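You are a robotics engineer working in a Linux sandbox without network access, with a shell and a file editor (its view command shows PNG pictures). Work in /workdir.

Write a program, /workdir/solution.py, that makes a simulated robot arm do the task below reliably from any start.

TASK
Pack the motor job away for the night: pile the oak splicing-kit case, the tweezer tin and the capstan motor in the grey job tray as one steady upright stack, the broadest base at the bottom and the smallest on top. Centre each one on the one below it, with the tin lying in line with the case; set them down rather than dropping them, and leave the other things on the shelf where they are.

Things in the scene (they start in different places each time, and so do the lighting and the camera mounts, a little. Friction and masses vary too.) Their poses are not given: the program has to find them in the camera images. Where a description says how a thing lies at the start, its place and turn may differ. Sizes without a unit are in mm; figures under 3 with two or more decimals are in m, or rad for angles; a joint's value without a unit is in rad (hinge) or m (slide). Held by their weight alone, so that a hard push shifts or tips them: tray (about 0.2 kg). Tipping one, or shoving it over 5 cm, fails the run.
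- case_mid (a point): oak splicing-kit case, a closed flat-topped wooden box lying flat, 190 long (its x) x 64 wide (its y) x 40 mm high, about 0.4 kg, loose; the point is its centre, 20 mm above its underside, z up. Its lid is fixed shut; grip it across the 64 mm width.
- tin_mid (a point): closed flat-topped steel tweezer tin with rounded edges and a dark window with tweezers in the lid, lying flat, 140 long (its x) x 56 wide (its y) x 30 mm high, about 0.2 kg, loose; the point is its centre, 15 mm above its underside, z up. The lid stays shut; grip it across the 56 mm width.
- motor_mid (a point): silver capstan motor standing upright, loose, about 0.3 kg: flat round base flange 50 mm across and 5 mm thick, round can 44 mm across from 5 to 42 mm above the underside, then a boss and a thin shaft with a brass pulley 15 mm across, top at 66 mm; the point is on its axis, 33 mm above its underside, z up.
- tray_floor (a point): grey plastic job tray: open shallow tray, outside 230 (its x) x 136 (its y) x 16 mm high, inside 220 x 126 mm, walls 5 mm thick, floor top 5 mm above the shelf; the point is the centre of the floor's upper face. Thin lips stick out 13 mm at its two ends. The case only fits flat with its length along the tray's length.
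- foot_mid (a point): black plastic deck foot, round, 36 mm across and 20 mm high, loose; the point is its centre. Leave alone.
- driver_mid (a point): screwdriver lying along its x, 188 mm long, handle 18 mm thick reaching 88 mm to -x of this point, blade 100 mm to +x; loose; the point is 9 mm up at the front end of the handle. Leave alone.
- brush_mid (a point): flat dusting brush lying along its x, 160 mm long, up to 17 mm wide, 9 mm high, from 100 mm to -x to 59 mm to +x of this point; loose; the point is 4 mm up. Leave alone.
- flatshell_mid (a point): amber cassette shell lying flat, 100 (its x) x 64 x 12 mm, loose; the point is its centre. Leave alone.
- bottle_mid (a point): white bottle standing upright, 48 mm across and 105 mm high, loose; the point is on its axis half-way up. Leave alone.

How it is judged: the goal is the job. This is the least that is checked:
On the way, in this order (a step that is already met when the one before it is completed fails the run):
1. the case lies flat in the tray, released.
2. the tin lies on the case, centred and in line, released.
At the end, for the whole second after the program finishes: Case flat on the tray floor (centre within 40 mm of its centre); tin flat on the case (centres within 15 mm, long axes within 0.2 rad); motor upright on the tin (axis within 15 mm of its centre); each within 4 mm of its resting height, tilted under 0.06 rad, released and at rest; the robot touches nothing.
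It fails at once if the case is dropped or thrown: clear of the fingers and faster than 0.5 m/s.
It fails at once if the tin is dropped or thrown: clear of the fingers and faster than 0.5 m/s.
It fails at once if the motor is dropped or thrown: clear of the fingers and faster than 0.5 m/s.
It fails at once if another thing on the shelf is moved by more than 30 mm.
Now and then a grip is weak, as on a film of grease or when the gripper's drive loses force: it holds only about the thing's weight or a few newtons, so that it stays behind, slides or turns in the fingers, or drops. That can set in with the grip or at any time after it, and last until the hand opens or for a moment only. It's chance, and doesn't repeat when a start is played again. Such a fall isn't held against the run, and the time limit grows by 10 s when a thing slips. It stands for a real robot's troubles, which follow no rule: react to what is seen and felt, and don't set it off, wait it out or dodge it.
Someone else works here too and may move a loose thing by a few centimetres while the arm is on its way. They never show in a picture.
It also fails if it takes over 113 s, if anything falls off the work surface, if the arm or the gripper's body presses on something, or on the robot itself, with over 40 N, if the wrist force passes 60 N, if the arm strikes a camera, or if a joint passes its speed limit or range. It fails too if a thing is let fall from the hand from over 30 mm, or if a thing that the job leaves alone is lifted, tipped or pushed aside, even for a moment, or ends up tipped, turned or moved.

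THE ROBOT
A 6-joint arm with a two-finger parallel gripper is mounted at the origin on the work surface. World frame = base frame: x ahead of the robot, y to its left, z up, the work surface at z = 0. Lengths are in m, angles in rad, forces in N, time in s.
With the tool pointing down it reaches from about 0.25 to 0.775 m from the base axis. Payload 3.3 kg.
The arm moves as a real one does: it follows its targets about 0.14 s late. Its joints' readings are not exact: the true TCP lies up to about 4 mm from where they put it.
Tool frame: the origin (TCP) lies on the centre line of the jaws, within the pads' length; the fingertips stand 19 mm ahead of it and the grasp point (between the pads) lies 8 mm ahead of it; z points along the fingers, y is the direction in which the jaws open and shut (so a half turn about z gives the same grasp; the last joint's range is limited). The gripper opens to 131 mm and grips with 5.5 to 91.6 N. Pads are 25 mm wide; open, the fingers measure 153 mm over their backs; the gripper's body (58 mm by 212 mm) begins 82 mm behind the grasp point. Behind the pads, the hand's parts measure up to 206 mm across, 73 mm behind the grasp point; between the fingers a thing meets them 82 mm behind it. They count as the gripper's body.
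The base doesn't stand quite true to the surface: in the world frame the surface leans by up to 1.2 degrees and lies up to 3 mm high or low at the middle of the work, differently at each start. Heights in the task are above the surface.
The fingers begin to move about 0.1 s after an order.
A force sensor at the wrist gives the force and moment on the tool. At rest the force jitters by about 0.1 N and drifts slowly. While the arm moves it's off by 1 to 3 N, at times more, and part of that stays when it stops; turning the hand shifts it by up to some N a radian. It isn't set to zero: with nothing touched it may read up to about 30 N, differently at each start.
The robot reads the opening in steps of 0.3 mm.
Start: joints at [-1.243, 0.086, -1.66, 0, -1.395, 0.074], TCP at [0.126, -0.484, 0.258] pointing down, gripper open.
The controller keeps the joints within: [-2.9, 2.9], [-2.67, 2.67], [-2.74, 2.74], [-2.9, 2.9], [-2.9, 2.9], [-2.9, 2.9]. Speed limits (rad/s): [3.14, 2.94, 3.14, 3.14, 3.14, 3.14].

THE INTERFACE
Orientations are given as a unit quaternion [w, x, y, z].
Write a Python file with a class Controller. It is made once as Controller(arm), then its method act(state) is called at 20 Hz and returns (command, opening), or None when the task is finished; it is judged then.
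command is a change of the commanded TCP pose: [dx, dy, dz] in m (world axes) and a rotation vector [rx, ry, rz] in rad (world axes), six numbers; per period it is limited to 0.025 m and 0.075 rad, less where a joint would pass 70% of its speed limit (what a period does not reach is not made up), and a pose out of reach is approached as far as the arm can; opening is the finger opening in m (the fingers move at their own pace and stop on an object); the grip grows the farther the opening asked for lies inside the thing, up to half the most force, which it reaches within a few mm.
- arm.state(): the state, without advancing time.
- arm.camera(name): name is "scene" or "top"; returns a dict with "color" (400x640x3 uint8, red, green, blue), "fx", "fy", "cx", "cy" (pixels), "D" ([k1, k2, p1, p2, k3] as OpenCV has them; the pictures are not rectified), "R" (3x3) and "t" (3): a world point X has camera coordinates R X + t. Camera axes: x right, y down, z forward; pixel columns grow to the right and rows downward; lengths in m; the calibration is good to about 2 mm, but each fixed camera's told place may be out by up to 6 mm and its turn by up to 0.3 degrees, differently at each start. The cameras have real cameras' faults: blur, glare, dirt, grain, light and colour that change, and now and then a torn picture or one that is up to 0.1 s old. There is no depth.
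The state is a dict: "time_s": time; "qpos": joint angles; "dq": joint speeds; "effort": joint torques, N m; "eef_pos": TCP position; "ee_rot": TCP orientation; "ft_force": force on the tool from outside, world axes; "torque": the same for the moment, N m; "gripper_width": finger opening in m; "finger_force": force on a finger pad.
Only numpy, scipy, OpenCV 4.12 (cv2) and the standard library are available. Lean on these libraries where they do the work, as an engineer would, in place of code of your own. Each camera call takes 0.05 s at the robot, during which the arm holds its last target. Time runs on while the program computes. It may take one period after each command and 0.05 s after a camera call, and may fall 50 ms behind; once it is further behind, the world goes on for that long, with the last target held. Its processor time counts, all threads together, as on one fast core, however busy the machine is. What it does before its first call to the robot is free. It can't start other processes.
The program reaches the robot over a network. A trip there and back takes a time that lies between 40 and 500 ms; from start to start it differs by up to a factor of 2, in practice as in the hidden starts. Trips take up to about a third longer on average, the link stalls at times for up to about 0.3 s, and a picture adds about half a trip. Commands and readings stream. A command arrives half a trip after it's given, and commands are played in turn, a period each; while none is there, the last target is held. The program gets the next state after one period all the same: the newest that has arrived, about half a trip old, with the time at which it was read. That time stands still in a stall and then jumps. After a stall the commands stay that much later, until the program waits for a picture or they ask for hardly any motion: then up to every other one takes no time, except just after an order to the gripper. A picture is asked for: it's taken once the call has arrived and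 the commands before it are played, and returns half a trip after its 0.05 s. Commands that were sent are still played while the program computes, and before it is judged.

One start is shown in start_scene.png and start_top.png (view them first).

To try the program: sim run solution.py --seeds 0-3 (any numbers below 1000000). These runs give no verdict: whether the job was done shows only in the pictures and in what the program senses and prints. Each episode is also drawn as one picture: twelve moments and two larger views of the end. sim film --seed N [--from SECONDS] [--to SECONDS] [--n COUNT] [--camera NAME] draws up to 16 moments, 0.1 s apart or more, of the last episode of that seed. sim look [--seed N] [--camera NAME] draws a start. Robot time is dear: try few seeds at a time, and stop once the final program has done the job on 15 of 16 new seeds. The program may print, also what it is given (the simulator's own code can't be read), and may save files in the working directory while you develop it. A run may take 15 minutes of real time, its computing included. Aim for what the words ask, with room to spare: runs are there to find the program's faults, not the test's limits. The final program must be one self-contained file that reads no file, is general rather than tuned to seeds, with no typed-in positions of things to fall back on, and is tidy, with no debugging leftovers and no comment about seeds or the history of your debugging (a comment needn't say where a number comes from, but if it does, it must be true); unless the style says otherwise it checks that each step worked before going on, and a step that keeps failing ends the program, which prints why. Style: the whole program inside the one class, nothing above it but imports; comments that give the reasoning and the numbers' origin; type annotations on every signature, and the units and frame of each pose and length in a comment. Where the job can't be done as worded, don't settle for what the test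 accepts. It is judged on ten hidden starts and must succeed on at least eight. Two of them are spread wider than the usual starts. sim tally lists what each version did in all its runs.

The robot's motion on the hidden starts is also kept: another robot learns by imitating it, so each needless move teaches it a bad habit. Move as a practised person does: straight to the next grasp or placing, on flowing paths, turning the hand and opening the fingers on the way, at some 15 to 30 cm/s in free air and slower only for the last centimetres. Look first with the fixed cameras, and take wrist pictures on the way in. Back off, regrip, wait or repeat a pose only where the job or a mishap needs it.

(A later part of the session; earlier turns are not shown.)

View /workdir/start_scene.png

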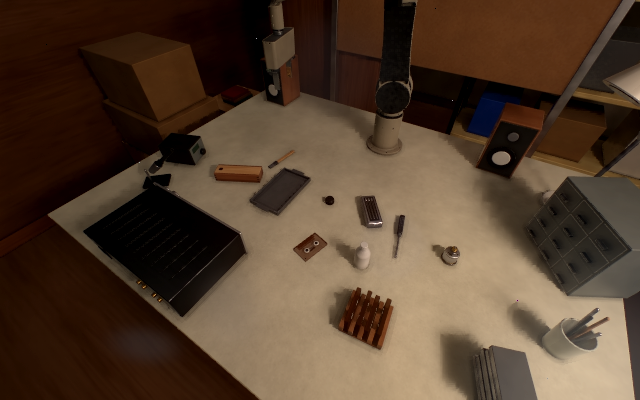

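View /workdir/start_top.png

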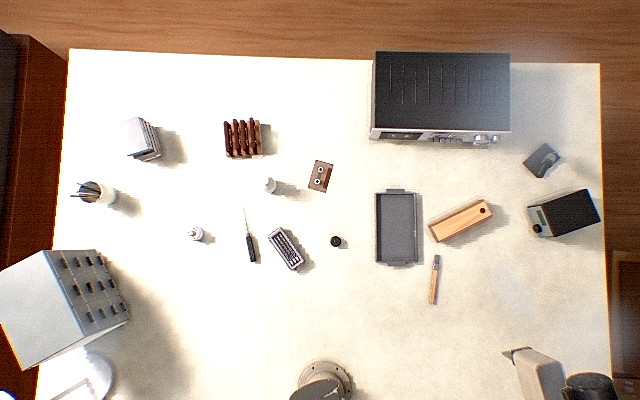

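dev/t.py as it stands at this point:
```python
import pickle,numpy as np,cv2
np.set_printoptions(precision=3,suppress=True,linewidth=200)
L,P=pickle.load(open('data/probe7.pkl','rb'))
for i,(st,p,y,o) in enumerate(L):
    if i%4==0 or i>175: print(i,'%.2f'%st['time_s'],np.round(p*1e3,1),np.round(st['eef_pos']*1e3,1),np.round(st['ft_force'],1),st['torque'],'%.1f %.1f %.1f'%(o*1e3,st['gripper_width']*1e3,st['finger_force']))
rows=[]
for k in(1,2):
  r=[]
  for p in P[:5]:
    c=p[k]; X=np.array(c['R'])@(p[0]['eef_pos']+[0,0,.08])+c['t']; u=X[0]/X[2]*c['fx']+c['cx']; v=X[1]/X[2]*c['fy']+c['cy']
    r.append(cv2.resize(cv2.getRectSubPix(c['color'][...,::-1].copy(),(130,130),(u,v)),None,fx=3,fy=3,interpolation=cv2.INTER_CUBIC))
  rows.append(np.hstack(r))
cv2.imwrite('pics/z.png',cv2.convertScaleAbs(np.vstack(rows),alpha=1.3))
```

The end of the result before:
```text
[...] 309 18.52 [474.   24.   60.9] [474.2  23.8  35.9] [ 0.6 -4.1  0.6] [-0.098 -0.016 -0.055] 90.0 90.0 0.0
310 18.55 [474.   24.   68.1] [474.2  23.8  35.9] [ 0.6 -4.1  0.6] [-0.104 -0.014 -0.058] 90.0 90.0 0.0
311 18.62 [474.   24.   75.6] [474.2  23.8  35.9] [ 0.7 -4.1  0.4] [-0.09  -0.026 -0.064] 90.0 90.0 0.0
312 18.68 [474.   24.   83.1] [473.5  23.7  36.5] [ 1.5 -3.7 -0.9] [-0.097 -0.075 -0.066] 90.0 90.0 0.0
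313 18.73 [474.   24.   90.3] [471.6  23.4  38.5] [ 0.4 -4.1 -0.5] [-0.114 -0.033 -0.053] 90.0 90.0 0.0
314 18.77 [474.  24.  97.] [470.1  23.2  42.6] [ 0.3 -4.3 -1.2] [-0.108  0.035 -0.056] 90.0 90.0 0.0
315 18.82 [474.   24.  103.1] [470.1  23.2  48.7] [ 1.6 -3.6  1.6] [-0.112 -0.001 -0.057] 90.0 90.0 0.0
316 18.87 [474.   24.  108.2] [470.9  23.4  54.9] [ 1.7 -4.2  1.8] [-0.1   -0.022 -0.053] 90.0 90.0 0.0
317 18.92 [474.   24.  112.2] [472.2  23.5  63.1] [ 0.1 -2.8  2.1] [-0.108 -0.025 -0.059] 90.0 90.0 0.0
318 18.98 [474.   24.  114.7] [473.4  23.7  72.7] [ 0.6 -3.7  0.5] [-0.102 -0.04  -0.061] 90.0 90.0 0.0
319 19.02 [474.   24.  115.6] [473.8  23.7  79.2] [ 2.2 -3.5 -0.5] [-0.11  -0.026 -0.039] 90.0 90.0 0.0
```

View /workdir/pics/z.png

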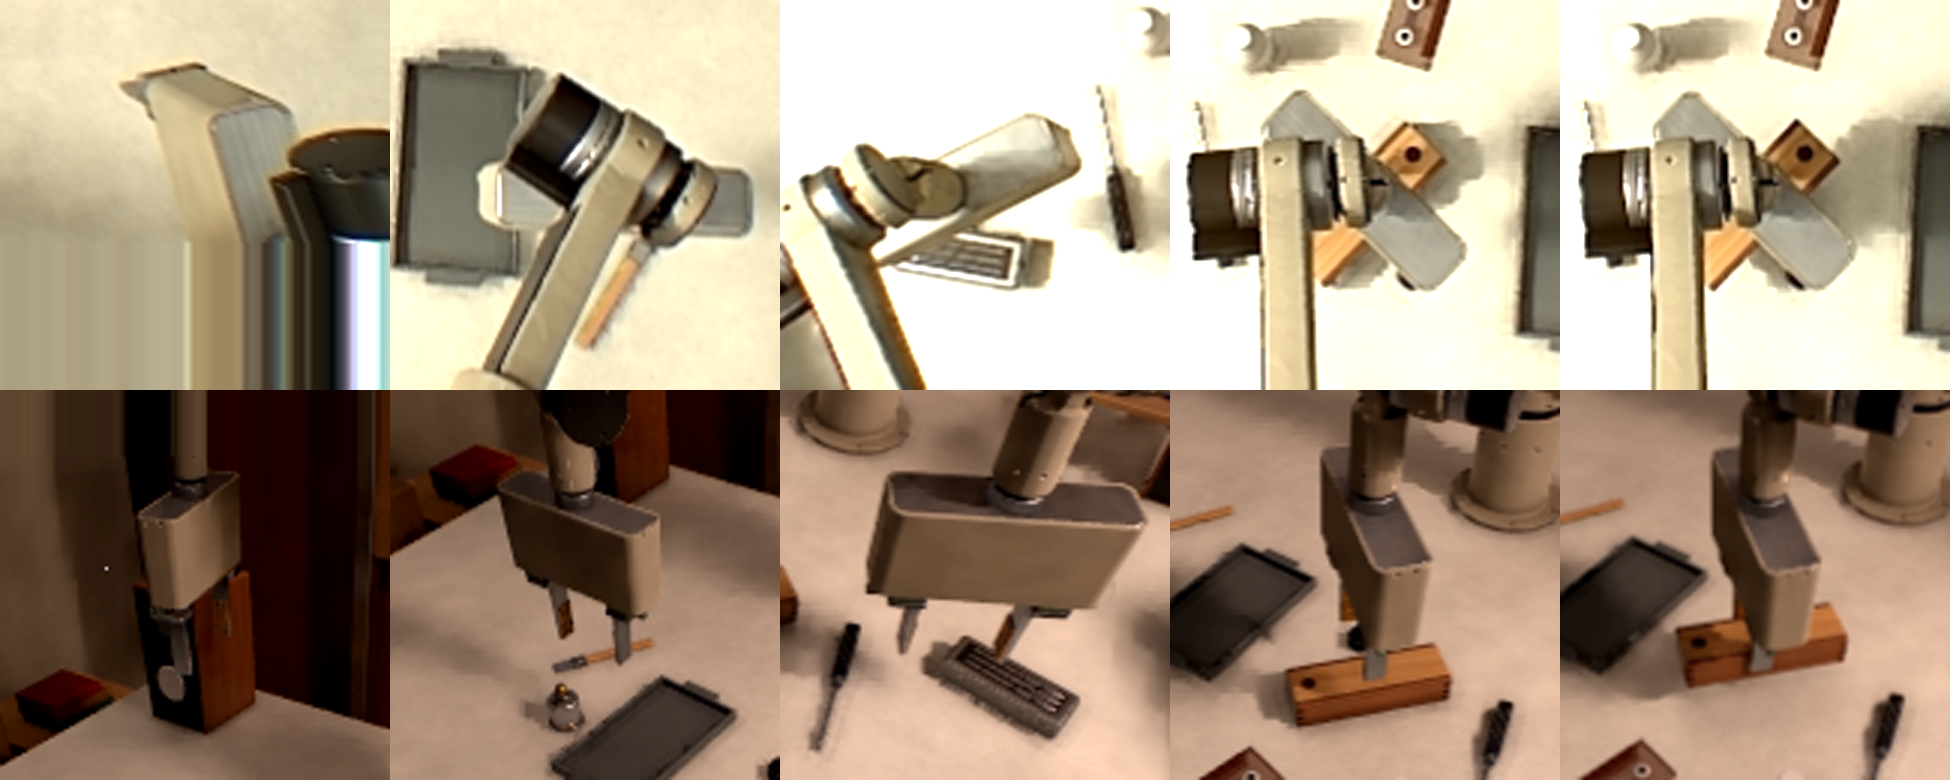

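```bash
cd /workdir; cat > dev/vis.py <<'E'
import cv2, numpy as np, pickle, time
cv2.setNumThreads(1)
TABLE=(200,195,185)
OAK,OAKS=(205,150,95),(125,72,38)
# x,y,len,wid,r,z0,z1,top,side
M={
'tray':[(0,0,230,136,0,0,5,(112,110,108),(70,70,70)),(121.5,0,13,76,0,13,16,(112,110,108),(70,70,70)),(-121.5,0,13,76,0,13,16,(112,110,108),(70,70,70)),
  (0,65.5,230,5,0,0,16,(105,103,101),(80,80,80)),(0,-65.5,230,5,0,0,16,(105,103,101),(80,80,80)),(112.5,0,5,136,0,0,16,(105,103,101),(80,80,80)),(-112.5,0,5,136,0,0,16,(105,103,101),(80,80,80))],
'case':[(0,0,190,64,0,0,40,(140,85,50),OAKS),(0,0,190,52,0,40,40,OAK,OAK)],
'tin':[(0,0,140,56,6,0,30,(140,138,138),(90,88,88)),(0,0,118,36,0,30,30,(60,55,52),None)],
'motor':[(0,0,50,50,25,0,5,(90,88,85),(70,70,70)),(0,0,44,44,22,5,42,(115,113,110),(140,138,135)),(0,0,15,15,7.5,54,66,(190,135,55),(160,110,45))],
'shell':[(0,0,100,64,0,0,12,(125,80,60),(100,60,45)),(21,0,20,20,10,12,12,(215,210,200),None),(-21,0,20,20,10,12,12,(215,210,200),None),(21,0,10,10,5,12.1,12.1,(50,40,35),None),(-21,0,10,10,5,12.1,12.1,(50,40,35),None)],
'foot':[(0,0,36,36,18,0,20,(35,32,32),(25,23,23))],
'driver':[(-44,0,88,18,4,4,14,(45,43,43),(35,33,33)),(50,0,100,6,0,7,11,(130,128,125),(110,108,105))],
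'brush':[(-45,0,110,15,0,0,7,OAK,(165,115,70)),(35,0,48,17,0,0,8,(110,105,105),(85,80,80))],
'bottle':[(0,0,48,48,24,0,72,(225,222,215),(205,202,192)),(0,0,24,24,12,80,105,(245,243,238),(205,202,192))],
}
def ring(p):
    x,y,l,w,r=p[:5]
    n=5 if r>0 else 1
    pts=[]
    for k,(sx,sy) in enumerate(((1,1),(-1,1),(-1,-1),(1,-1))):
        a=k*np.pi/2+np.linspace(0,np.pi/2,n)
        pts.append(np.c_[x+sx*(l/2-r)+r*np.cos(a),y+sy*(w/2-r)+r*np.sin(a)])
    q=np.vstack(pts)
    return np.vstack([np.c_[q,np.full(len(q),p[5])],np.c_[q,np.full(len(q),p[6])]])/1000
def Rz(a): return np.array([[np.cos(a),-np.sin(a),0],[np.sin(a),np.cos(a),0],[0,0,1]])
def proj(c,X):
    P=X@c['R'].T+c['t']; u=P[...,:2]/P[...,2:]; u=u*(1+c['D'][0]*(u**2).sum(-1,keepdims=True))
    return u*c['fx']+[c['cx'],c['cy']]
def rect(c,z,pose,half=(.14,.09),s=.0005):
    X,Y=np.meshgrid(np.arange(-half[0],half[0],s),np.arange(half[1],-half[1],-s))
    u=proj(c,np.stack([X,Y,X*0+z],-1)@Rz(pose[3]).T+pose[:3]).astype('f')
    return cv2.remap(c['color'],u,None,cv2.INTER_CUBIC)
OPP=np.array([[1/3,1/3,1/3],[.6,0,-.6]],'f')
def feats(im,eps,sig=.6):
    o=cv2.GaussianBlur(cv2.transform(im.astype('f'),OPP),(0,0),sig)
    gx=cv2.Scharr(o,-1,1,0,scale=1/32); gy=cv2.Scharr(o,-1,0,1,scale=1/32)
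    xx=gx[...,0]**2+gx[...,1]**2; yy=gy[...,0]**2+gy[...,1]**2; xy=gx[...,0]*gy[...,0]+gx[...,1]*gy[...,1]
    e=xx+yy
    if eps is None: eps=max(2.,2.0*float(np.sqrt(np.median(e[130:300:3,180:480:3]))))
    loc=cv2.GaussianBlur(e,(0,0),2.)+eps*eps
    k=loc**-.5; m=.7*k/np.sqrt(e+1e-6)
    return cv2.merge([gx[...,0]*k,gy[...,0]*k,gx[...,1]*k,gy[...,1]*k,(xx-yy)*m,2*xy*m])
RINGS={n:[ring(p) for p in ps] for n,ps in M.items()}
def render(name,pose,pr,eye):
    R=Rz(pose[3]); W=[r@R.T+pose[:3] for r in RINGS[name]]; U=[pr(w) for w in W]
    al=np.vstack(U); lo=np.floor(al.min(0))-4; sz=(np.ceil(al.max(0))+5-lo).astype(int)
    S=4; im=np.empty((sz[1]*S,sz[0]*S,3),'u1'); im[:]=TABLE; mask=np.zeros((sz[1],sz[0]),'u1')
    order=sorted(range(len(W)),key=lambda i:(M[name][i][6],-np.linalg.norm(W[i].mean(0)-eye)))
    for i in order:
        p=M[name][i]; q=np.round((((U[i]-lo)+.5)*S-.5)*16).astype(np.int32); h=cv2.convexHull(q)
        if p[6]>p[5]: cv2.fillConvexPoly(im,h,p[8],8,4)
        cv2.fillConvexPoly(im,q[len(q)//2:],p[7],8,4)
        cv2.fillConvexPoly(mask,cv2.convexHull(np.round(U[i]-lo).astype(np.int32)),1)
    im=cv2.resize(im,tuple(sz),interpolation=cv2.INTER_AREA)
    return im,cv2.dilate(mask,np.ones((3,3),'u1')).astype('f'),lo.astype(int)
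def score(F,T,mask):
    num=cv2.matchTemplate(F,T,cv2.TM_CCORR)
    e=cv2.matchTemplate(np.einsum('ijk,ijk->ij',F,F),mask,cv2.TM_CCORR); t=float((T*T).sum())
    return num/np.sqrt(t*(np.maximum(e,0)+.3*t))
def crop(F,x0,y0,w,h):
    P=64
    return F[y0+P:y0+P+h,x0+P:x0+P+w]
def view(c):
    c=dict(c); c['R']=np.array(c['R']); c['t']=np.array(c['t']); c['eye']=-c['R'].T@c['t']
    c['F']=np.pad(feats(c['color'],None),((64,64),(64,64),(0,0))); return c
def smap(c,name,pose,r):
    im,mask,lo=render(name,pose,lambda X:proj(c,X),c['eye']); T=feats(im,6.,.8)
    return score(crop(c['F'],lo[0]-r,lo[1]-r,im.shape[1]+2*r,im.shape[0]+2*r),T,mask)
TOP={n:max(p[6] for p in ps)/1000 for n,ps in M.items()}
SYM={'tray':np.pi,'case':np.pi,'tin':np.pi,'shell':np.pi,'driver':2*np.pi,'brush':2*np.pi}
def back(c,uv,z):
    u=(uv-[c['cx'],c['cy']])/c['fx']; v=u.copy()
    for _ in range(4): v=u/(1+c['D'][0]*(v@v))
    d=c['R'].T@np.r_[v,1]; return c['eye']+d*(z-c['eye'][2])/d[2]
def fine(c,name,pose,r,dy=.04,it=2):
    pose=np.array(pose,float); z=TOP[name]/2
    for k in range(it):
        ys=[-dy,0,dy] if name in SYM else [0]
        S=[smap(c,name,pose+[0,0,0,y],r) for y in ys]
        m=np.array([s[1:-1,1:-1].max() for s in S]); b=m.argmax(); s=S[b]
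        i,j=np.array(np.unravel_index(s[1:-1,1:-1].argmax(),(2*r-1,2*r-1)))+1
        g=np.array([s[i,j+1]-s[i,j-1],s[i+1,j]-s[i-1,j]])/2
        xy=(s[i+1,j+1]+s[i-1,j-1]-s[i+1,j-1]-s[i-1,j+1])/4
        H=-np.array([[s[i,j+1]+s[i,j-1]-2*s[i,j],xy],[xy,s[i+1,j]+s[i-1,j]-2*s[i,j]]])
        d=np.clip(np.linalg.solve(H+1e-3*np.eye(2),g),-1,1)+[j-r,i-r]
        uv=proj(c,pose[:3]+[0,0,z])+d
        pose[:2]=back(c,uv,pose[2]+z)[:2]
        if len(ys)>1:
            pose[3]+=dy*(.5*(m[2]-m[0])/(2*m[1]-m[0]-m[2]) if b==1 else b-1)
        r=2; dy*=.7
    return pose,float(m.max()),uv,H
CS=.005
GX,GY=np.meshgrid(np.arange(.16,.80,CS),np.arange(-.6,.6,CS))
BANK={}
for n in M:
    ys=np.arange(0,SYM[n]-.01,np.pi/20) if n in SYM else [0]
    BANK[n]=[]
    for y in ys:
        im,mask,lo=render(n,np.array([0,0,0,y]),lambda X:X[:,:2]/CS,np.array([0,0,1.]))
        BANK[n].append((y,feats(im,6.,.7),mask,lo))
def coarse(c,name,K,Fc):
    best=np.full(GX.shape,-1,'f'); by=np.zeros(GX.shape)
    for y,T,mask,lo in BANK[name]:
        s=score(Fc,T,mask); sl=np.s_[-lo[1]:-lo[1]+s.shape[0],-lo[0]:-lo[0]+s.shape[1]]
        by[sl][s>best[sl]]=y; best[sl]=np.maximum(best[sl],s)
    out=[]
    for k in range(K):
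        _,m,_,(j,i)=cv2.minMaxLoc(best); cv2.circle(best,(j,i),7,-1,-1)
        X=back(c,proj(c,np.array([GX[i,j],GY[i,j],.025])),TOP[name]*.7)
        out.append((m,np.array([X[0],X[1],0,by[i,j]])))
    return out
def detect(t,s):
    im=cv2.remap(cv2.GaussianBlur(t['color'],(0,0),.6),proj(t,np.stack([GX,GY,GX*0+.025],-1)).astype('f'),None,cv2.INTER_LINEAR)
    Fc=feats(im,4.,.5); res={}
    for n in M:
        L=[]
        for m,p in coarse(t,n,3 if n in SYM else 10,Fc):
            a=fine(t,n,p,4); b=fine(s,n,a[0],5); L.append((a[1]+b[1],m,a,b))
        res[n]=L
    return res
if __name__=='__main__':
    out={}
    for k in range(20):
        d=pickle.load(open('data/s%02d.pkl'%k,'rb')); t0=time.time(); t,s=view(d['top'][0]),view(d['scene'][0]); r=detect(t,s)
        print(k,'%.2fs'%(time.time()-t0),end=' ')
        for n,L in r.items():
            o=np.argsort([-l[0] for l in L]); b=L[o[0]]
            print('%s#%d %.2f+%.2f/%.2f'%(n[:3],o[0],b[2][1],b[3][1],L[o[1]][0]),end=' '); out[k,n]=b
        print()
    pickle.dump(out,open('data/det.pkl','wb'))
E
python3 dev/vis.py
```

```text
0 9.93s tra#0 0.64+0.73/0.80 cas#0 0.65+0.70/1.12 tin#2 0.41+0.41/0.74 mot#0 0.59+0.77/0.73 she#0 0.63+0.66/0.76 foo#0 0.81+0.84/1.07 dri#0 0.83+0.86/1.19 bru#0 0.75+0.79/1.25 bot#3 0.41+0.24/0.61 
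1 10.29s tra#0 0.54+0.67/0.46 cas#0 0.63+0.73/1.23 tin#0 0.56+0.74/0.66 mot#2 0.46+0.64/0.81 she#0 0.60+0.64/0.79 foo#0 0.79+0.79/1.00 dri#0 0.74+0.74/1.44 bru#0 0.59+0.83/1.20 bot#5 0.28+0.26/0.52 
2 10.15s tra#0 0.51+0.55/0.51 cas#0 0.67+0.77/1.10 tin#2 0.36+0.65/0.75 mot#0 0.43+0.39/0.70 she#1 0.27+0.51/0.68 foo#0 0.81+0.76/1.01 dri#0 0.65+0.77/0.79 bru#0 0.64+0.82/1.25 bot#3 0.43+0.25/0.64 
3 9.99s tra#0 0.54+0.67/0.55 cas#0 0.59+0.70/0.83 tin#0 0.45+0.23/0.67 mot#4 0.38+0.63/0.84 she#0 0.61+0.67/0.67 foo#0 0.78+0.80/0.97 dri#1 0.77+0.69/1.40 bru#0 0.68+0.56/1.23 bot#8 0.34+0.27/0.59 
4 10.17s tra#0 0.63+0.73/1.09 cas#0 0.62+0.72/1.26 tin#1 0.55+0.69/1.08 mot#3 0.52+0.64/0.79 she#0 0.59+0.67/0.75 foo#0 0.79+0.75/1.05 dri#0 0.74+0.80/1.38 bru#0 0.68+0.84/1.26 bot#3 0.38+0.27/0.59 
5 10.11s tra#0 0.51+0.75/1.03 cas#0 0.60+0.72/0.60 tin#1 0.38+0.38/0.70 mot#0 0.58+0.71/0.76 she#0 0.59+0.66/0.81 foo#0 0.75+0.75/1.03 dri#0 0.79+0.83/1.26 bru#0 0.64+0.81/1.14 bot#0 0.42+0.21/0.53 
6 10.27s tra#0 0.60+0.63/0.62 cas#0 0.62+0.74/1.21 tin#1 0.58+0.76/0.92 mot#2 0.46+0.57/0.77 she#0 0.60+0.67/0.71 foo#0 0.81+0.82/1.04 dri#0 0.68+0.74/1.21 bru#0 0.73+0.83/1.35 bot#3 0.34+0.31/0.62 
7 9.17s tra#0 0.51+0.62/0.41 cas#0 0.69+0.76/1.30 tin#0 0.53+0.72/0.67 mot#0 0.49+0.55/0.77 she#0 0.27+0.47/0.70 foo#0 0.72+0.75/0.94 dri#2 0.81+0.73/1.33 bru#0 0.62+0.85/1.06 bot#5 0.35+0.29/0.58 
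8 9.10s tra#0 0.58+0.67/0.64 cas#0 0.65+0.75/0.97 tin#2 0.33+0.42/0.71 mot#0 0.42+0.60/0.71 she#0 0.60+0.67/0.80 foo#0 0.76+0.74/0.97 dri#0 0.71+0.78/1.45 bru#0 0.57+0.85/1.21 bot#6 0.36+0.22/0.55 
9 8.62s tra#0 0.57+0.64/0.55 cas#0 0.59+0.71/1.05 tin#0 0.46+0.37/0.74 mot#2 0.49+0.69/0.74 she#0 0.61+0.66/0.73 foo#0 0.80+0.78/1.06 dri#0 0.71+0.77/1.42 bru#0 0.58+0.85/1.13 bot#9 0.37+0.31/0.65 
10 8.47s tra#0 0.56+0.76/0.88 cas#0 0.62+0.71/0.58 tin#0 0.50+0.76/1.14 mot#1 0.43+0.66/0.73 she#0 0.54+0.66/0.69 foo#0 0.80+0.81/0.94 dri#2 0.77+0.61/1.27 bru#2 0.50+0.70/0.96 bot#2 0.39+0.18/0.56 
11 9.59s tra#0 0.44+0.66/0.65 cas#0 0.57+0.77/1.07 tin#0 0.59+0.81/0.68 mot#0 0.46+0.67/0.79 she#0 0.59+0.66/0.85 foo#0 0.79+0.80/1.08 dri#0 0.63+0.63/1.25 bru#0 0.67+0.85/1.26 bot#0 0.42+0.09/0.45 
12 9.78s tra#0 0.49+0.72/0.99 cas#0 0.66+0.72/1.27 tin#0 0.47+0.33/0.72 mot#2 0.38+0.57/0.85 she#0 0.62+0.66/0.85 foo#0 0.78+0.76/1.06 dri#0 0.69+0.72/1.36 bru#0 0.74+0.83/1.34 bot#6 0.39+0.22/0.56 
13 9.68s tra#0 0.61+0.71/1.04 cas#0 0.60+0.75/1.21 tin#1 0.47+0.25/0.67 mot#3 0.41+0.76/1.16 she#0 0.58+0.67/0.75 foo#0 0.75+0.76/1.02 dri#0 0.77+0.85/1.32 bru#0 0.66+0.84/1.30 bot#8 0.33+0.31/0.60 
14 8.69s tra#0 0.55+0.71/0.72 cas#0 0.64+0.75/1.26 tin#2 0.54+0.65/0.71 mot#0 0.66+0.78/0.69 she#0 0.41+0.47/0.85 foo#0 0.80+0.82/1.07 dri#0 0.80+0.83/1.32 bru#0 0.70+0.79/1.31 bot#8 0.37+0.23/0.57 
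15 10.32s tra#0 0.61+0.70/0.77 cas#0 0.64+0.68/0.96 tin#2 0.38+0.26/0.60 mot#1 0.52+0.74/0.82 she#0 0.60+0.64/0.83 foo#0 0.73+0.73/1.06 dri#0 0.83+0.86/1.27 bru#0 0.72+0.79/1.34 bot#8 0.35+0.27/0.60 
16 11.21s tra#0 0.46+0.79/0.75 cas#0 0.65+0.77/1.28 tin#2 0.38+0.50/0.61 mot#1 0.50+0.67/0.82 she#0 0.62+0.65/0.79 foo#0 0.80+0.79/1.12 dri#0 0.80+0.85/1.23 bru#0 0.74+0.83/1.32 bot#3 0.32+0.22/0.46 
17 10.16s tra#0 0.54+0.65/0.50 cas#0 0.63+0.69/1.21 tin#0 0.48+0.77/0.67 mot#0 0.53+0.59/0.76 she#0 0.54+0.63/0.83 foo#0 0.80+0.83/0.97 dri#0 0.69+0.80/1.41 bru#0 0.69+0.78/1.29 bot#5 0.33+0.30/0.50 
18 9.69s tra#0 0.60+0.75/1.03 cas#0 0.68+0.75/1.24 tin#2 0.42+0.40/0.81 mot#0 0.58+0.64/0.78 she#0 0.58+0.66/0.81 foo#0 0.82+0.79/1.01 dri#0 0.75+0.79/1.19 bru#0 0.68+0.82/1.29 bot#7 0.39+0.21/0.59 
19 8.51s tra#0 0.67+0.67/0.59 cas#0 0.64+0.73/1.17 tin#2 0.45+0.33/0.77 mot#6 0.41+0.64/0.78 she#0 0.61+0.66/0.88 foo#0 0.79+0.80/1.06 dri#0 0.72+0.75/1.40 bru#0 0.73+0.84/1.33 bot#2 0.40+0.21/0.58
```

```bash
cd /workdir; cat > dev/t.py <<'E'
import sys; sys.path.insert(0,'dev')
from vis import *
import timeit
def T(f,n=20): print('%.2f ms'%(timeit.timeit(f,number=n)/n*1e3))
A=np.random.rand(240,128,6).astype('f');B=np.random.rand(45,45,6).astype('f')
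T(lambda:cv2.matchTemplate(A,B,2)); a=A[...,0].copy(); b=B[...,0].copy(); T(lambda:cv2.matchTemplate(a,b,2)); T(lambda:cv2.dft(a)); T(lambda:cv2.mulSpectrums(a,a,0))
import scipy.fft as sf
At=np.ascontiguousarray(A.transpose(2,0,1)); T(lambda:sf.rfft2(At))
d=pickle.load(open('data/s00.pkl','rb')); T(lambda:view(d['top'][0])); t=view(d['top'][0])
p=np.array([.45,0,0,.5]); T(lambda:render('case',p,lambda X:proj(t,X),t['eye'])); im,m,lo=render('case',p,lambda X:proj(t,X),t['eye']); T(lambda:feats(im,6.)); T(lambda:smap(t,'case',p,3))
det=pickle.load(open('data/det.pkl','rb'))
rows=[]
for n,z in(('tray',.016),('case',.04),('tin',.03),('motor',.042),('shell',.012),('driver',.009),('brush',.006)):
  r=[]
  for cam,i in(('top',2),('scene',3)):
    acc=[]
    for k in range(20):
        if det[k,n][0]<1.05: continue
        c=view(pickle.load(open('data/s%02d.pkl'%k,'rb'))[cam][0]); im=rect(c,z,det[k,n][i][0]).astype('f'); im/=np.percentile(im,80,axis=(0,1)); acc.append(im)
    im=np.clip(np.mean(acc,0)*215,0,255).astype('u1')[...,::-1].copy()
    im[::20,::20]=(0,0,255); im[180,::4]=(255,0,0); im[::4,280]=(255,0,0); r.append(im)
  rows.append(np.hstack(r))
rows.append(rows[0]*0)
cv2.imwrite('pics/z.png',np.hstack([np.vstack(rows[:4]),np.vstack(rows[4:])]))
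E
python3 dev/t.py
```

View /workdir/pics/z.png

```text
31.64 ms
0.21 ms
0.11 ms
0.04 ms
1.17 ms
26.81 ms
0.53 ms
0.16 ms
12.57 ms
```

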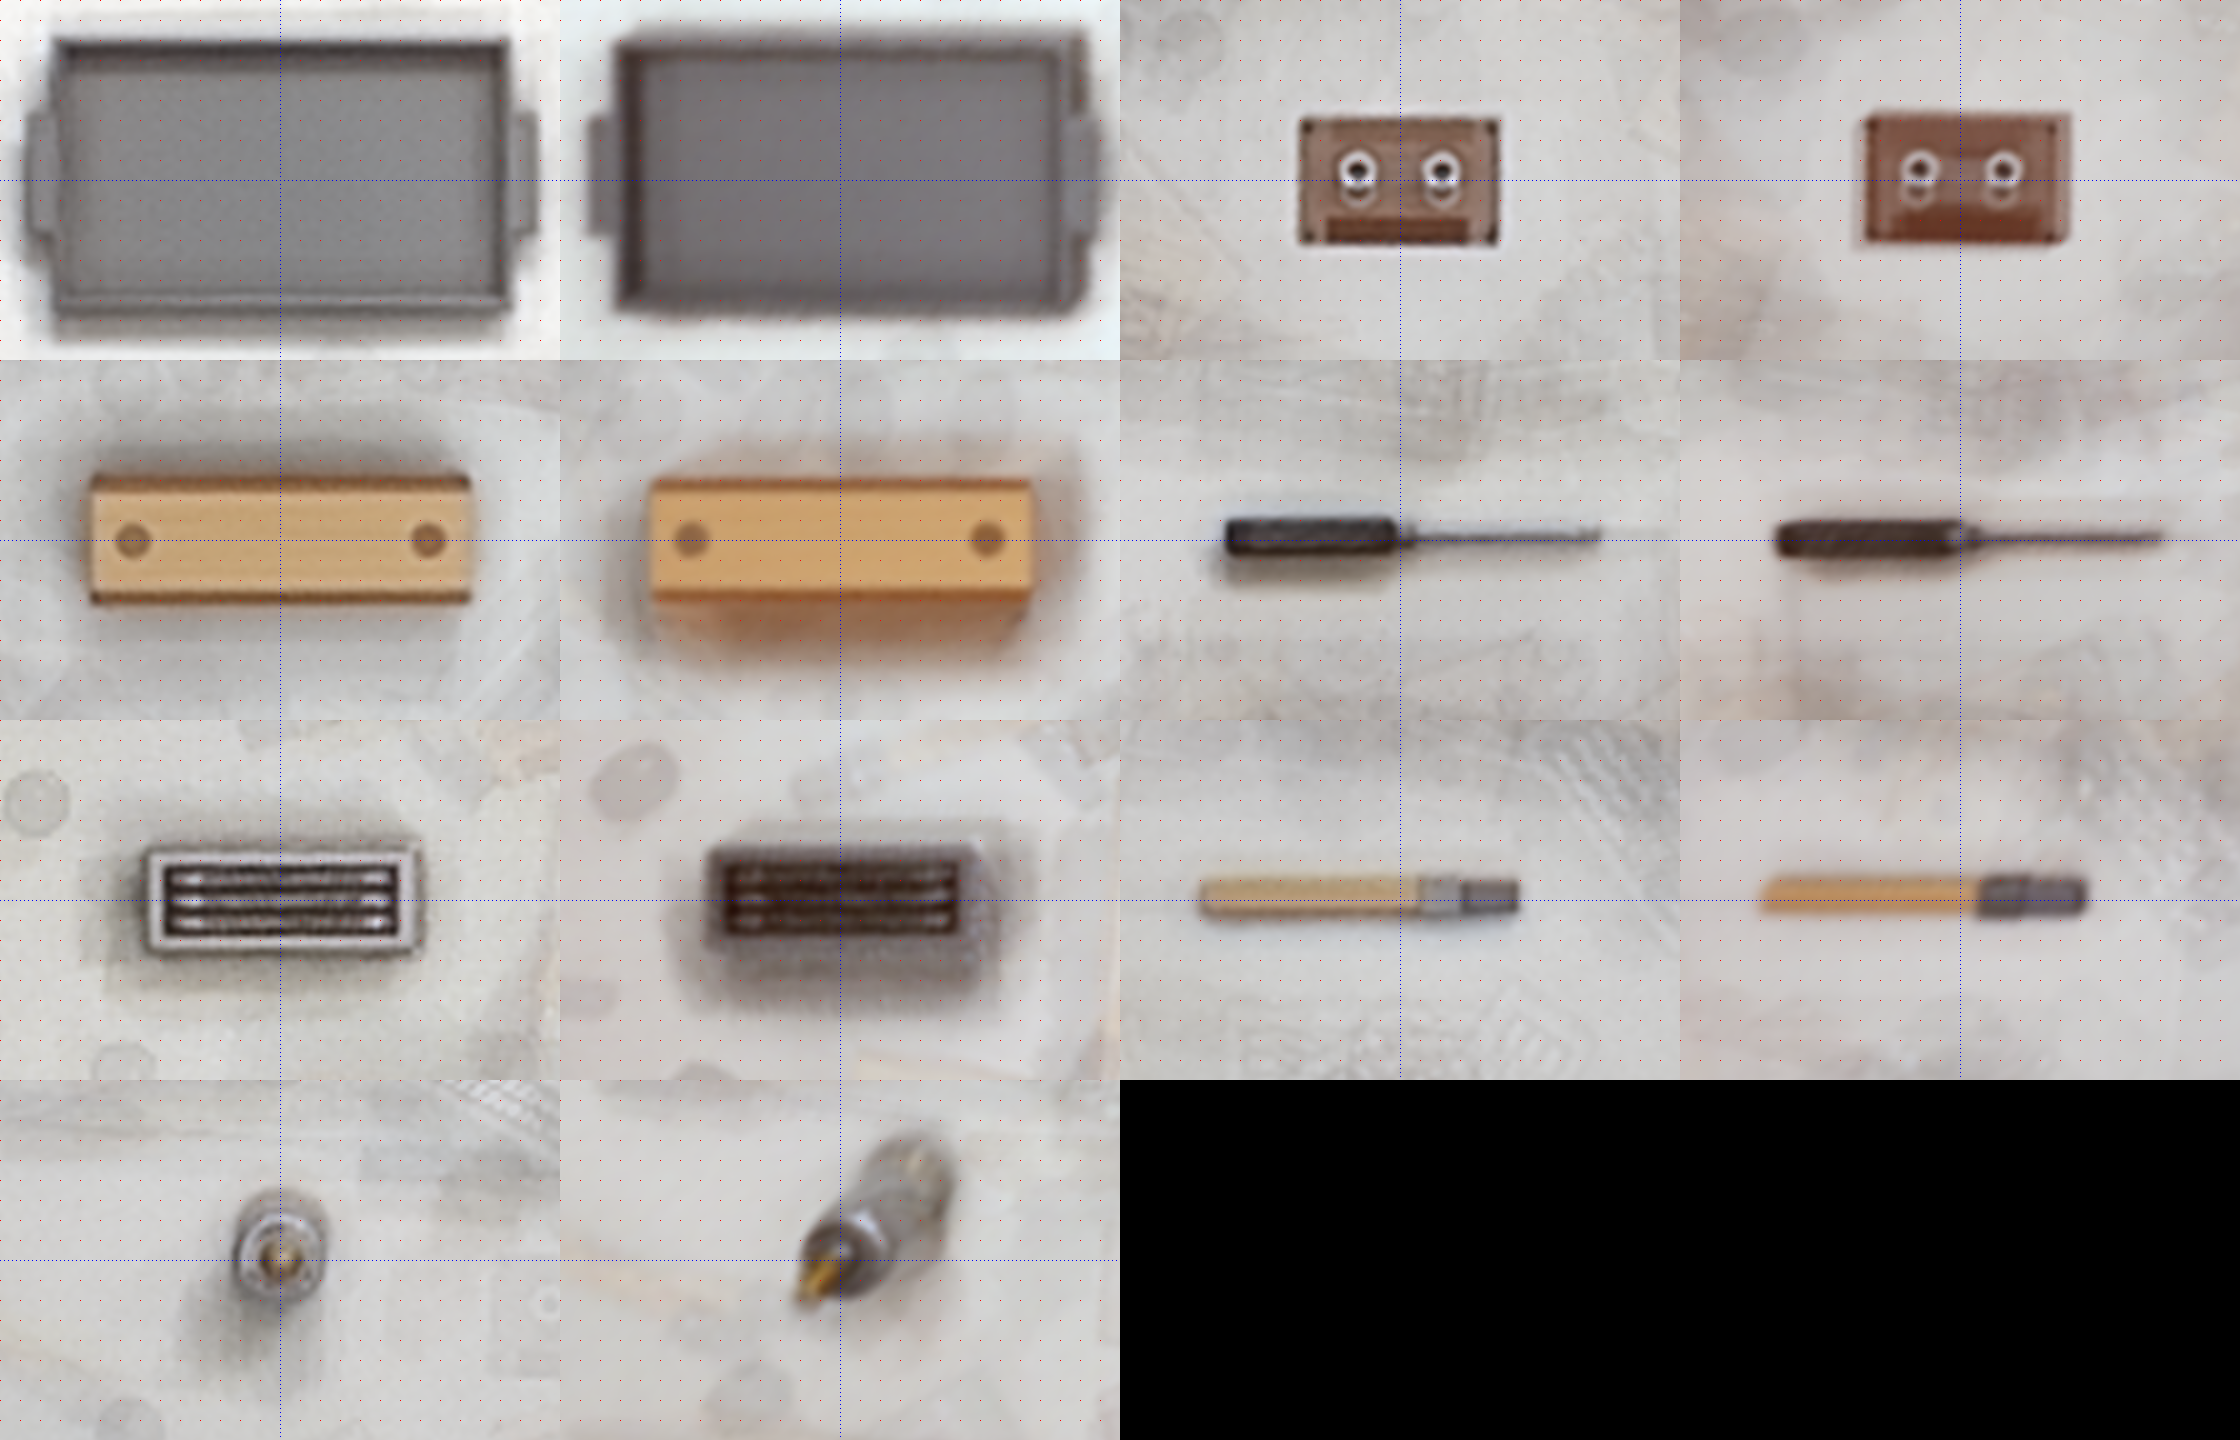

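```bash
cd /workdir; cat > dev/t.py <<'E'
import sys; sys.path.insert(0,'dev')
from vis import *
det=pickle.load(open('data/det.pkl','rb'))
rows=[]
for k0 in(0,10):
 for cam in('top','scene'):
  r=[]
  for k in range(k0,k0+10):
    c=view(pickle.load(open('data/s%02d.pkl'%k,'rb'))[cam][0]); u=proj(c,np.array([.63,.16,.05]))
    r.append(cv2.resize(cv2.getRectSubPix(c['color'][...,::-1].copy(),(66,66),tuple(u)),None,fx=3,fy=3,interpolation=cv2.INTER_CUBIC))
  rows.append(np.hstack(r))
for k0 in(0,10):
 for cam in('top','scene'):
  r=[]
  for k in range(k0,k0+10):
    c=view(pickle.load(open('data/s%02d.pkl'%k,'rb'))[cam][0]); u=det[k,'motor'][2 if cam=='top' else 3][2]
    r.append(cv2.resize(cv2.getRectSubPix(c['color'][...,::-1].copy(),(33,33),tuple(u)),None,fx=6,fy=6,interpolation=cv2.INTER_CUBIC))
  rows.append(np.hstack(r))
cv2.imwrite('pics/z.png',np.vstack(rows))
E
python3 dev/t.py
```

View /workdir/pics/z.png

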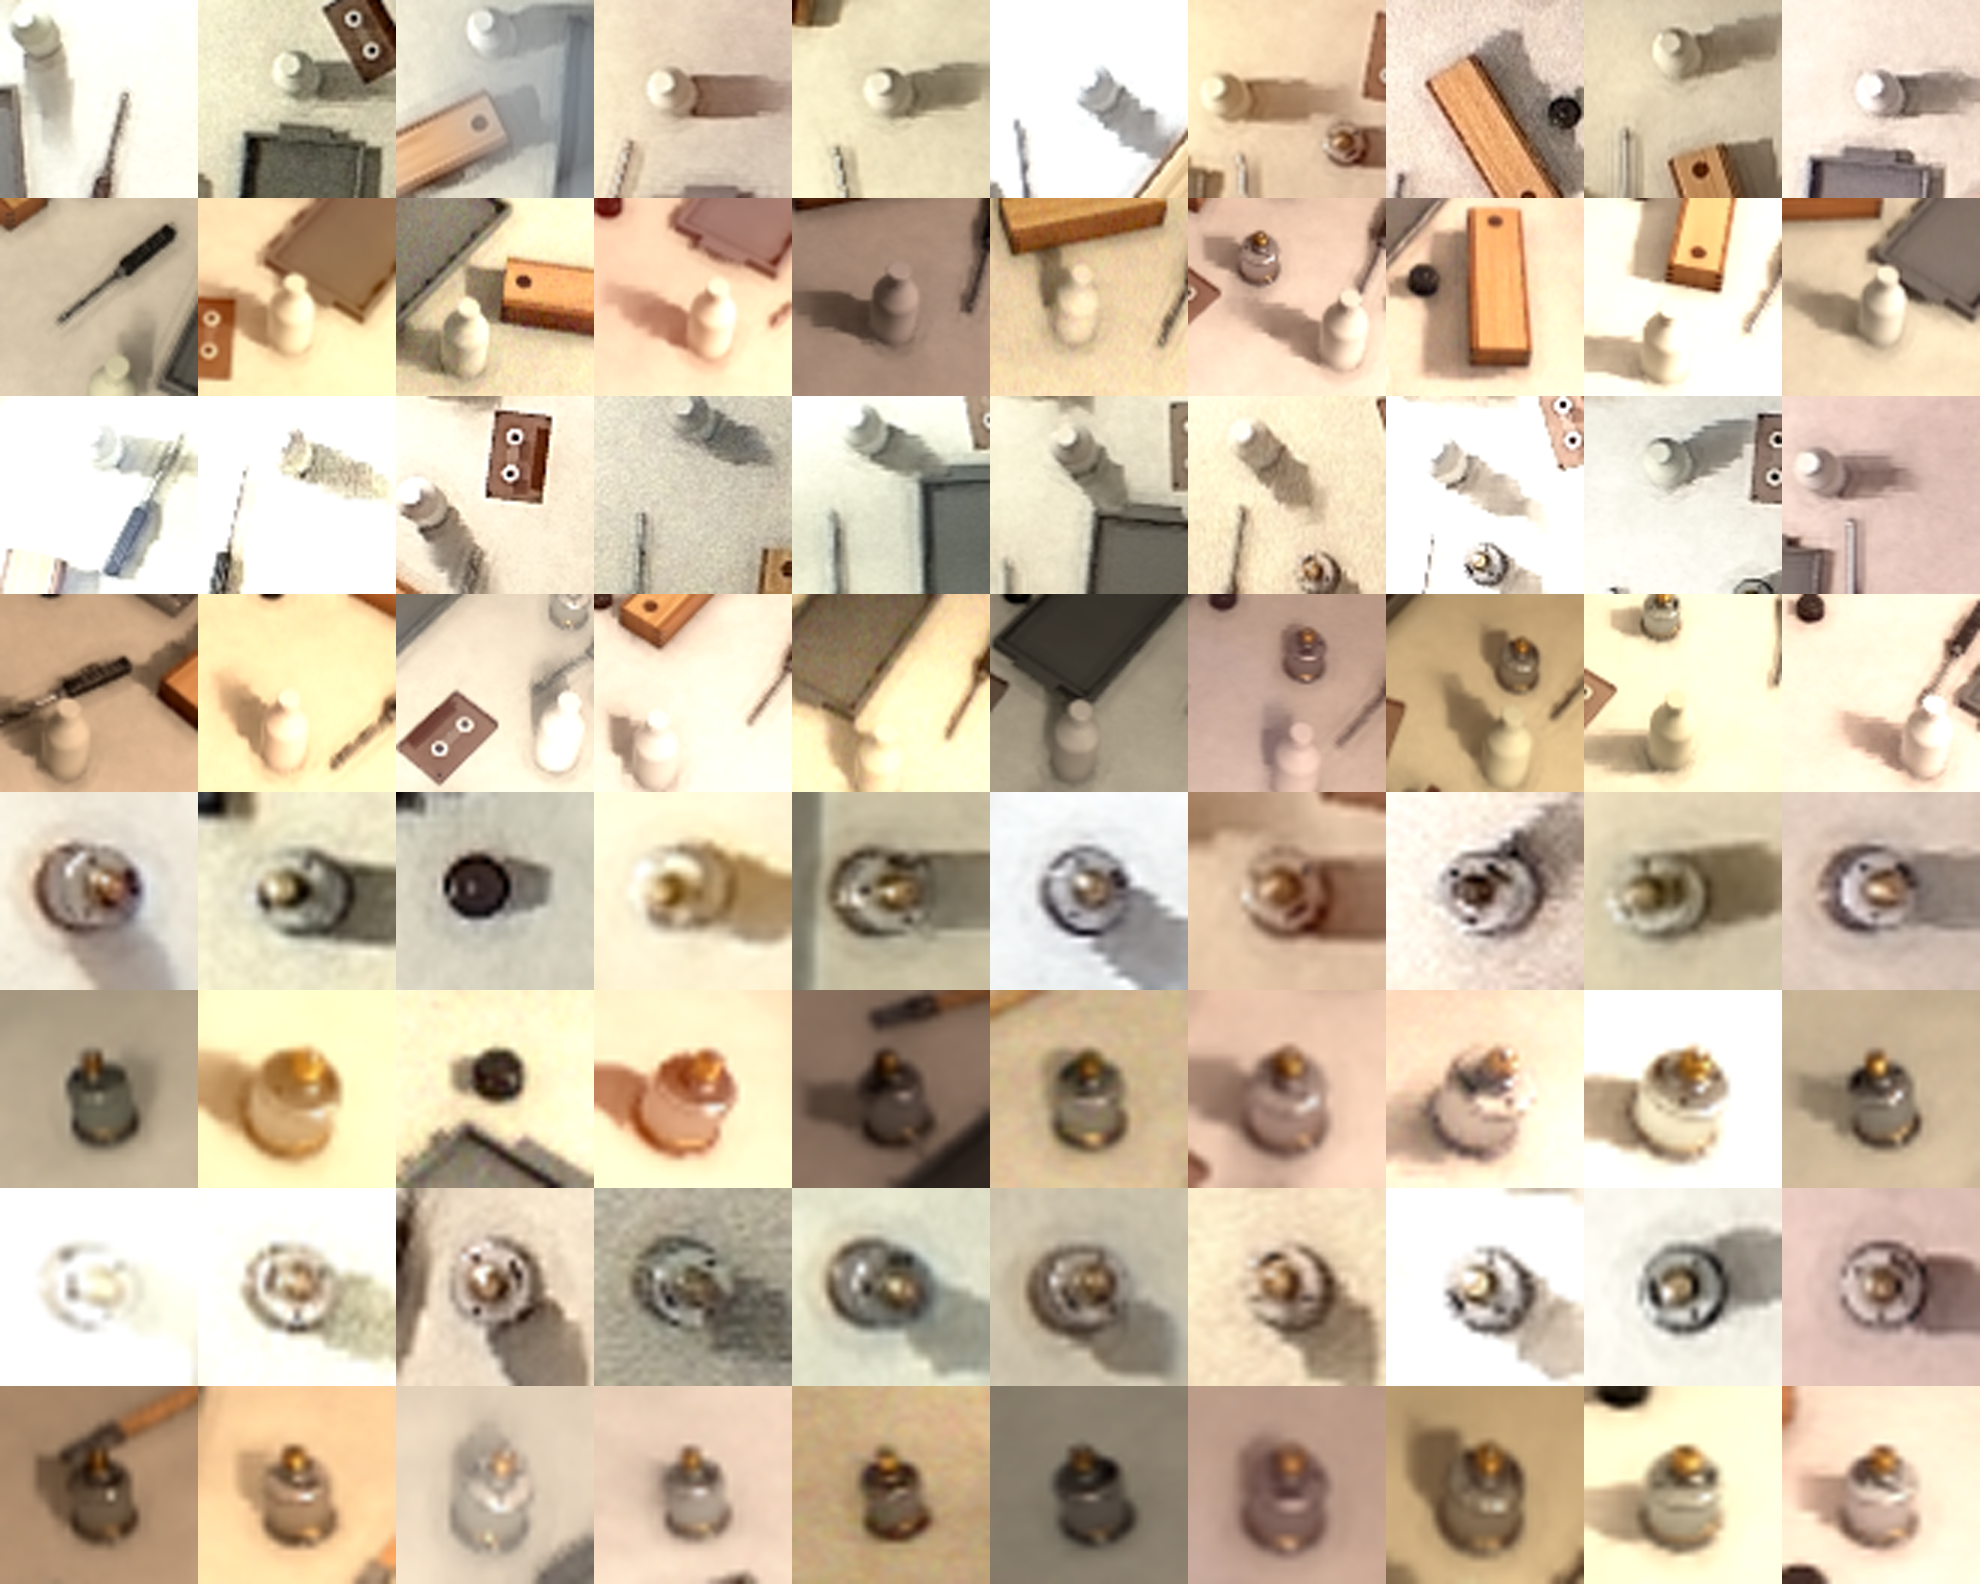

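```bash
cd /workdir; cat > dev/t.py <<'E'
import sys; sys.path.insert(0,'dev')
from vis import *
L,P=pickle.load(open('data/probe7.pkl','rb'))
q=np.array([l[0]['qpos'] for l in L]); p=np.array([l[0]['eef_pos'] for l in L])
r=p[:,0]*np.cos(q[:,0])+p[:,1]*np.sin(q[:,0]); d=-p[:,0]*np.sin(q[:,0])+p[:,1]*np.cos(q[:,0]); print(d.mean(),d.std())
a,b,c=q[:,1],q[:,1]-q[:,2],q[:,1]-q[:,2]-q[:,4]
A=np.r_[np.c_[np.sin(a),np.sin(b),np.sin(c),a*0],np.c_[np.cos(a),np.cos(b),np.cos(c),a*0+1]]
x=np.linalg.lstsq(A,np.r_[r,p[:,2]],rcond=None); print(x[:2])
L2,L3,L4,H=x[0]
ims=[]
for k in (1,2):
  row=[]
  for st,*cs in P[1:4]:
    c=view(cs[k-1]); im=cv2.resize(cv2.convertScaleAbs(c['color'][...,::-1],alpha=1.5 if k==2 else 1),None,fx=2,fy=2,interpolation=cv2.INTER_CUBIC); q=st['qpos']; R=Rz(q[0])
    e=np.array([L2*np.sin(q[1]),0,H+L2*np.cos(q[1])]); w=e+L3*np.array([np.sin(q[1]-q[2]),0,np.cos(q[1]-q[2])])
    for X in(e,w,(e+w)/2):
        for l in(-.1,-.05,0,.05,.1,.15): cv2.circle(im,tuple((proj(c,R@(X+[0,l,0]))*2+.5).astype(int)),3,(0,0,255) if l==0 else (255,0,0) if l>0 else (0,255,0),-1)
    from scipy.spatial.transform import Rotation as Ro
    Rh=Ro.from_quat(st['ee_rot'],scalar_first=True).as_matrix()
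    for z in(.074,.18):
        cv2.polylines(im,[(proj(c,np.array([[.029,.106,-z],[-.029,.106,-z],[-.029,-.106,-z],[.029,-.106,-z]])@Rh.T+st['eef_pos'])*2+.5).astype(np.int32)],1,(0,255,255))
    u=int(np.clip(proj(c,st['eef_pos']+[0,0,.2])[0]*2-300,0,680)); row.append(im[300:800,u:u+600] if k==1 else im[:500,u:u+600])
  ims.append(np.hstack(row))
cv2.imwrite('pics/z.png',np.vstack(ims))
E
python3 dev/t.py
```

View /workdir/pics/z.png

```text
-0.03696200759685776 5.81308774438063e-05
(array([0.39178915, 0.4721937 , 0.32942971, 0.27908839]), array([3.51416272e-08]))
```

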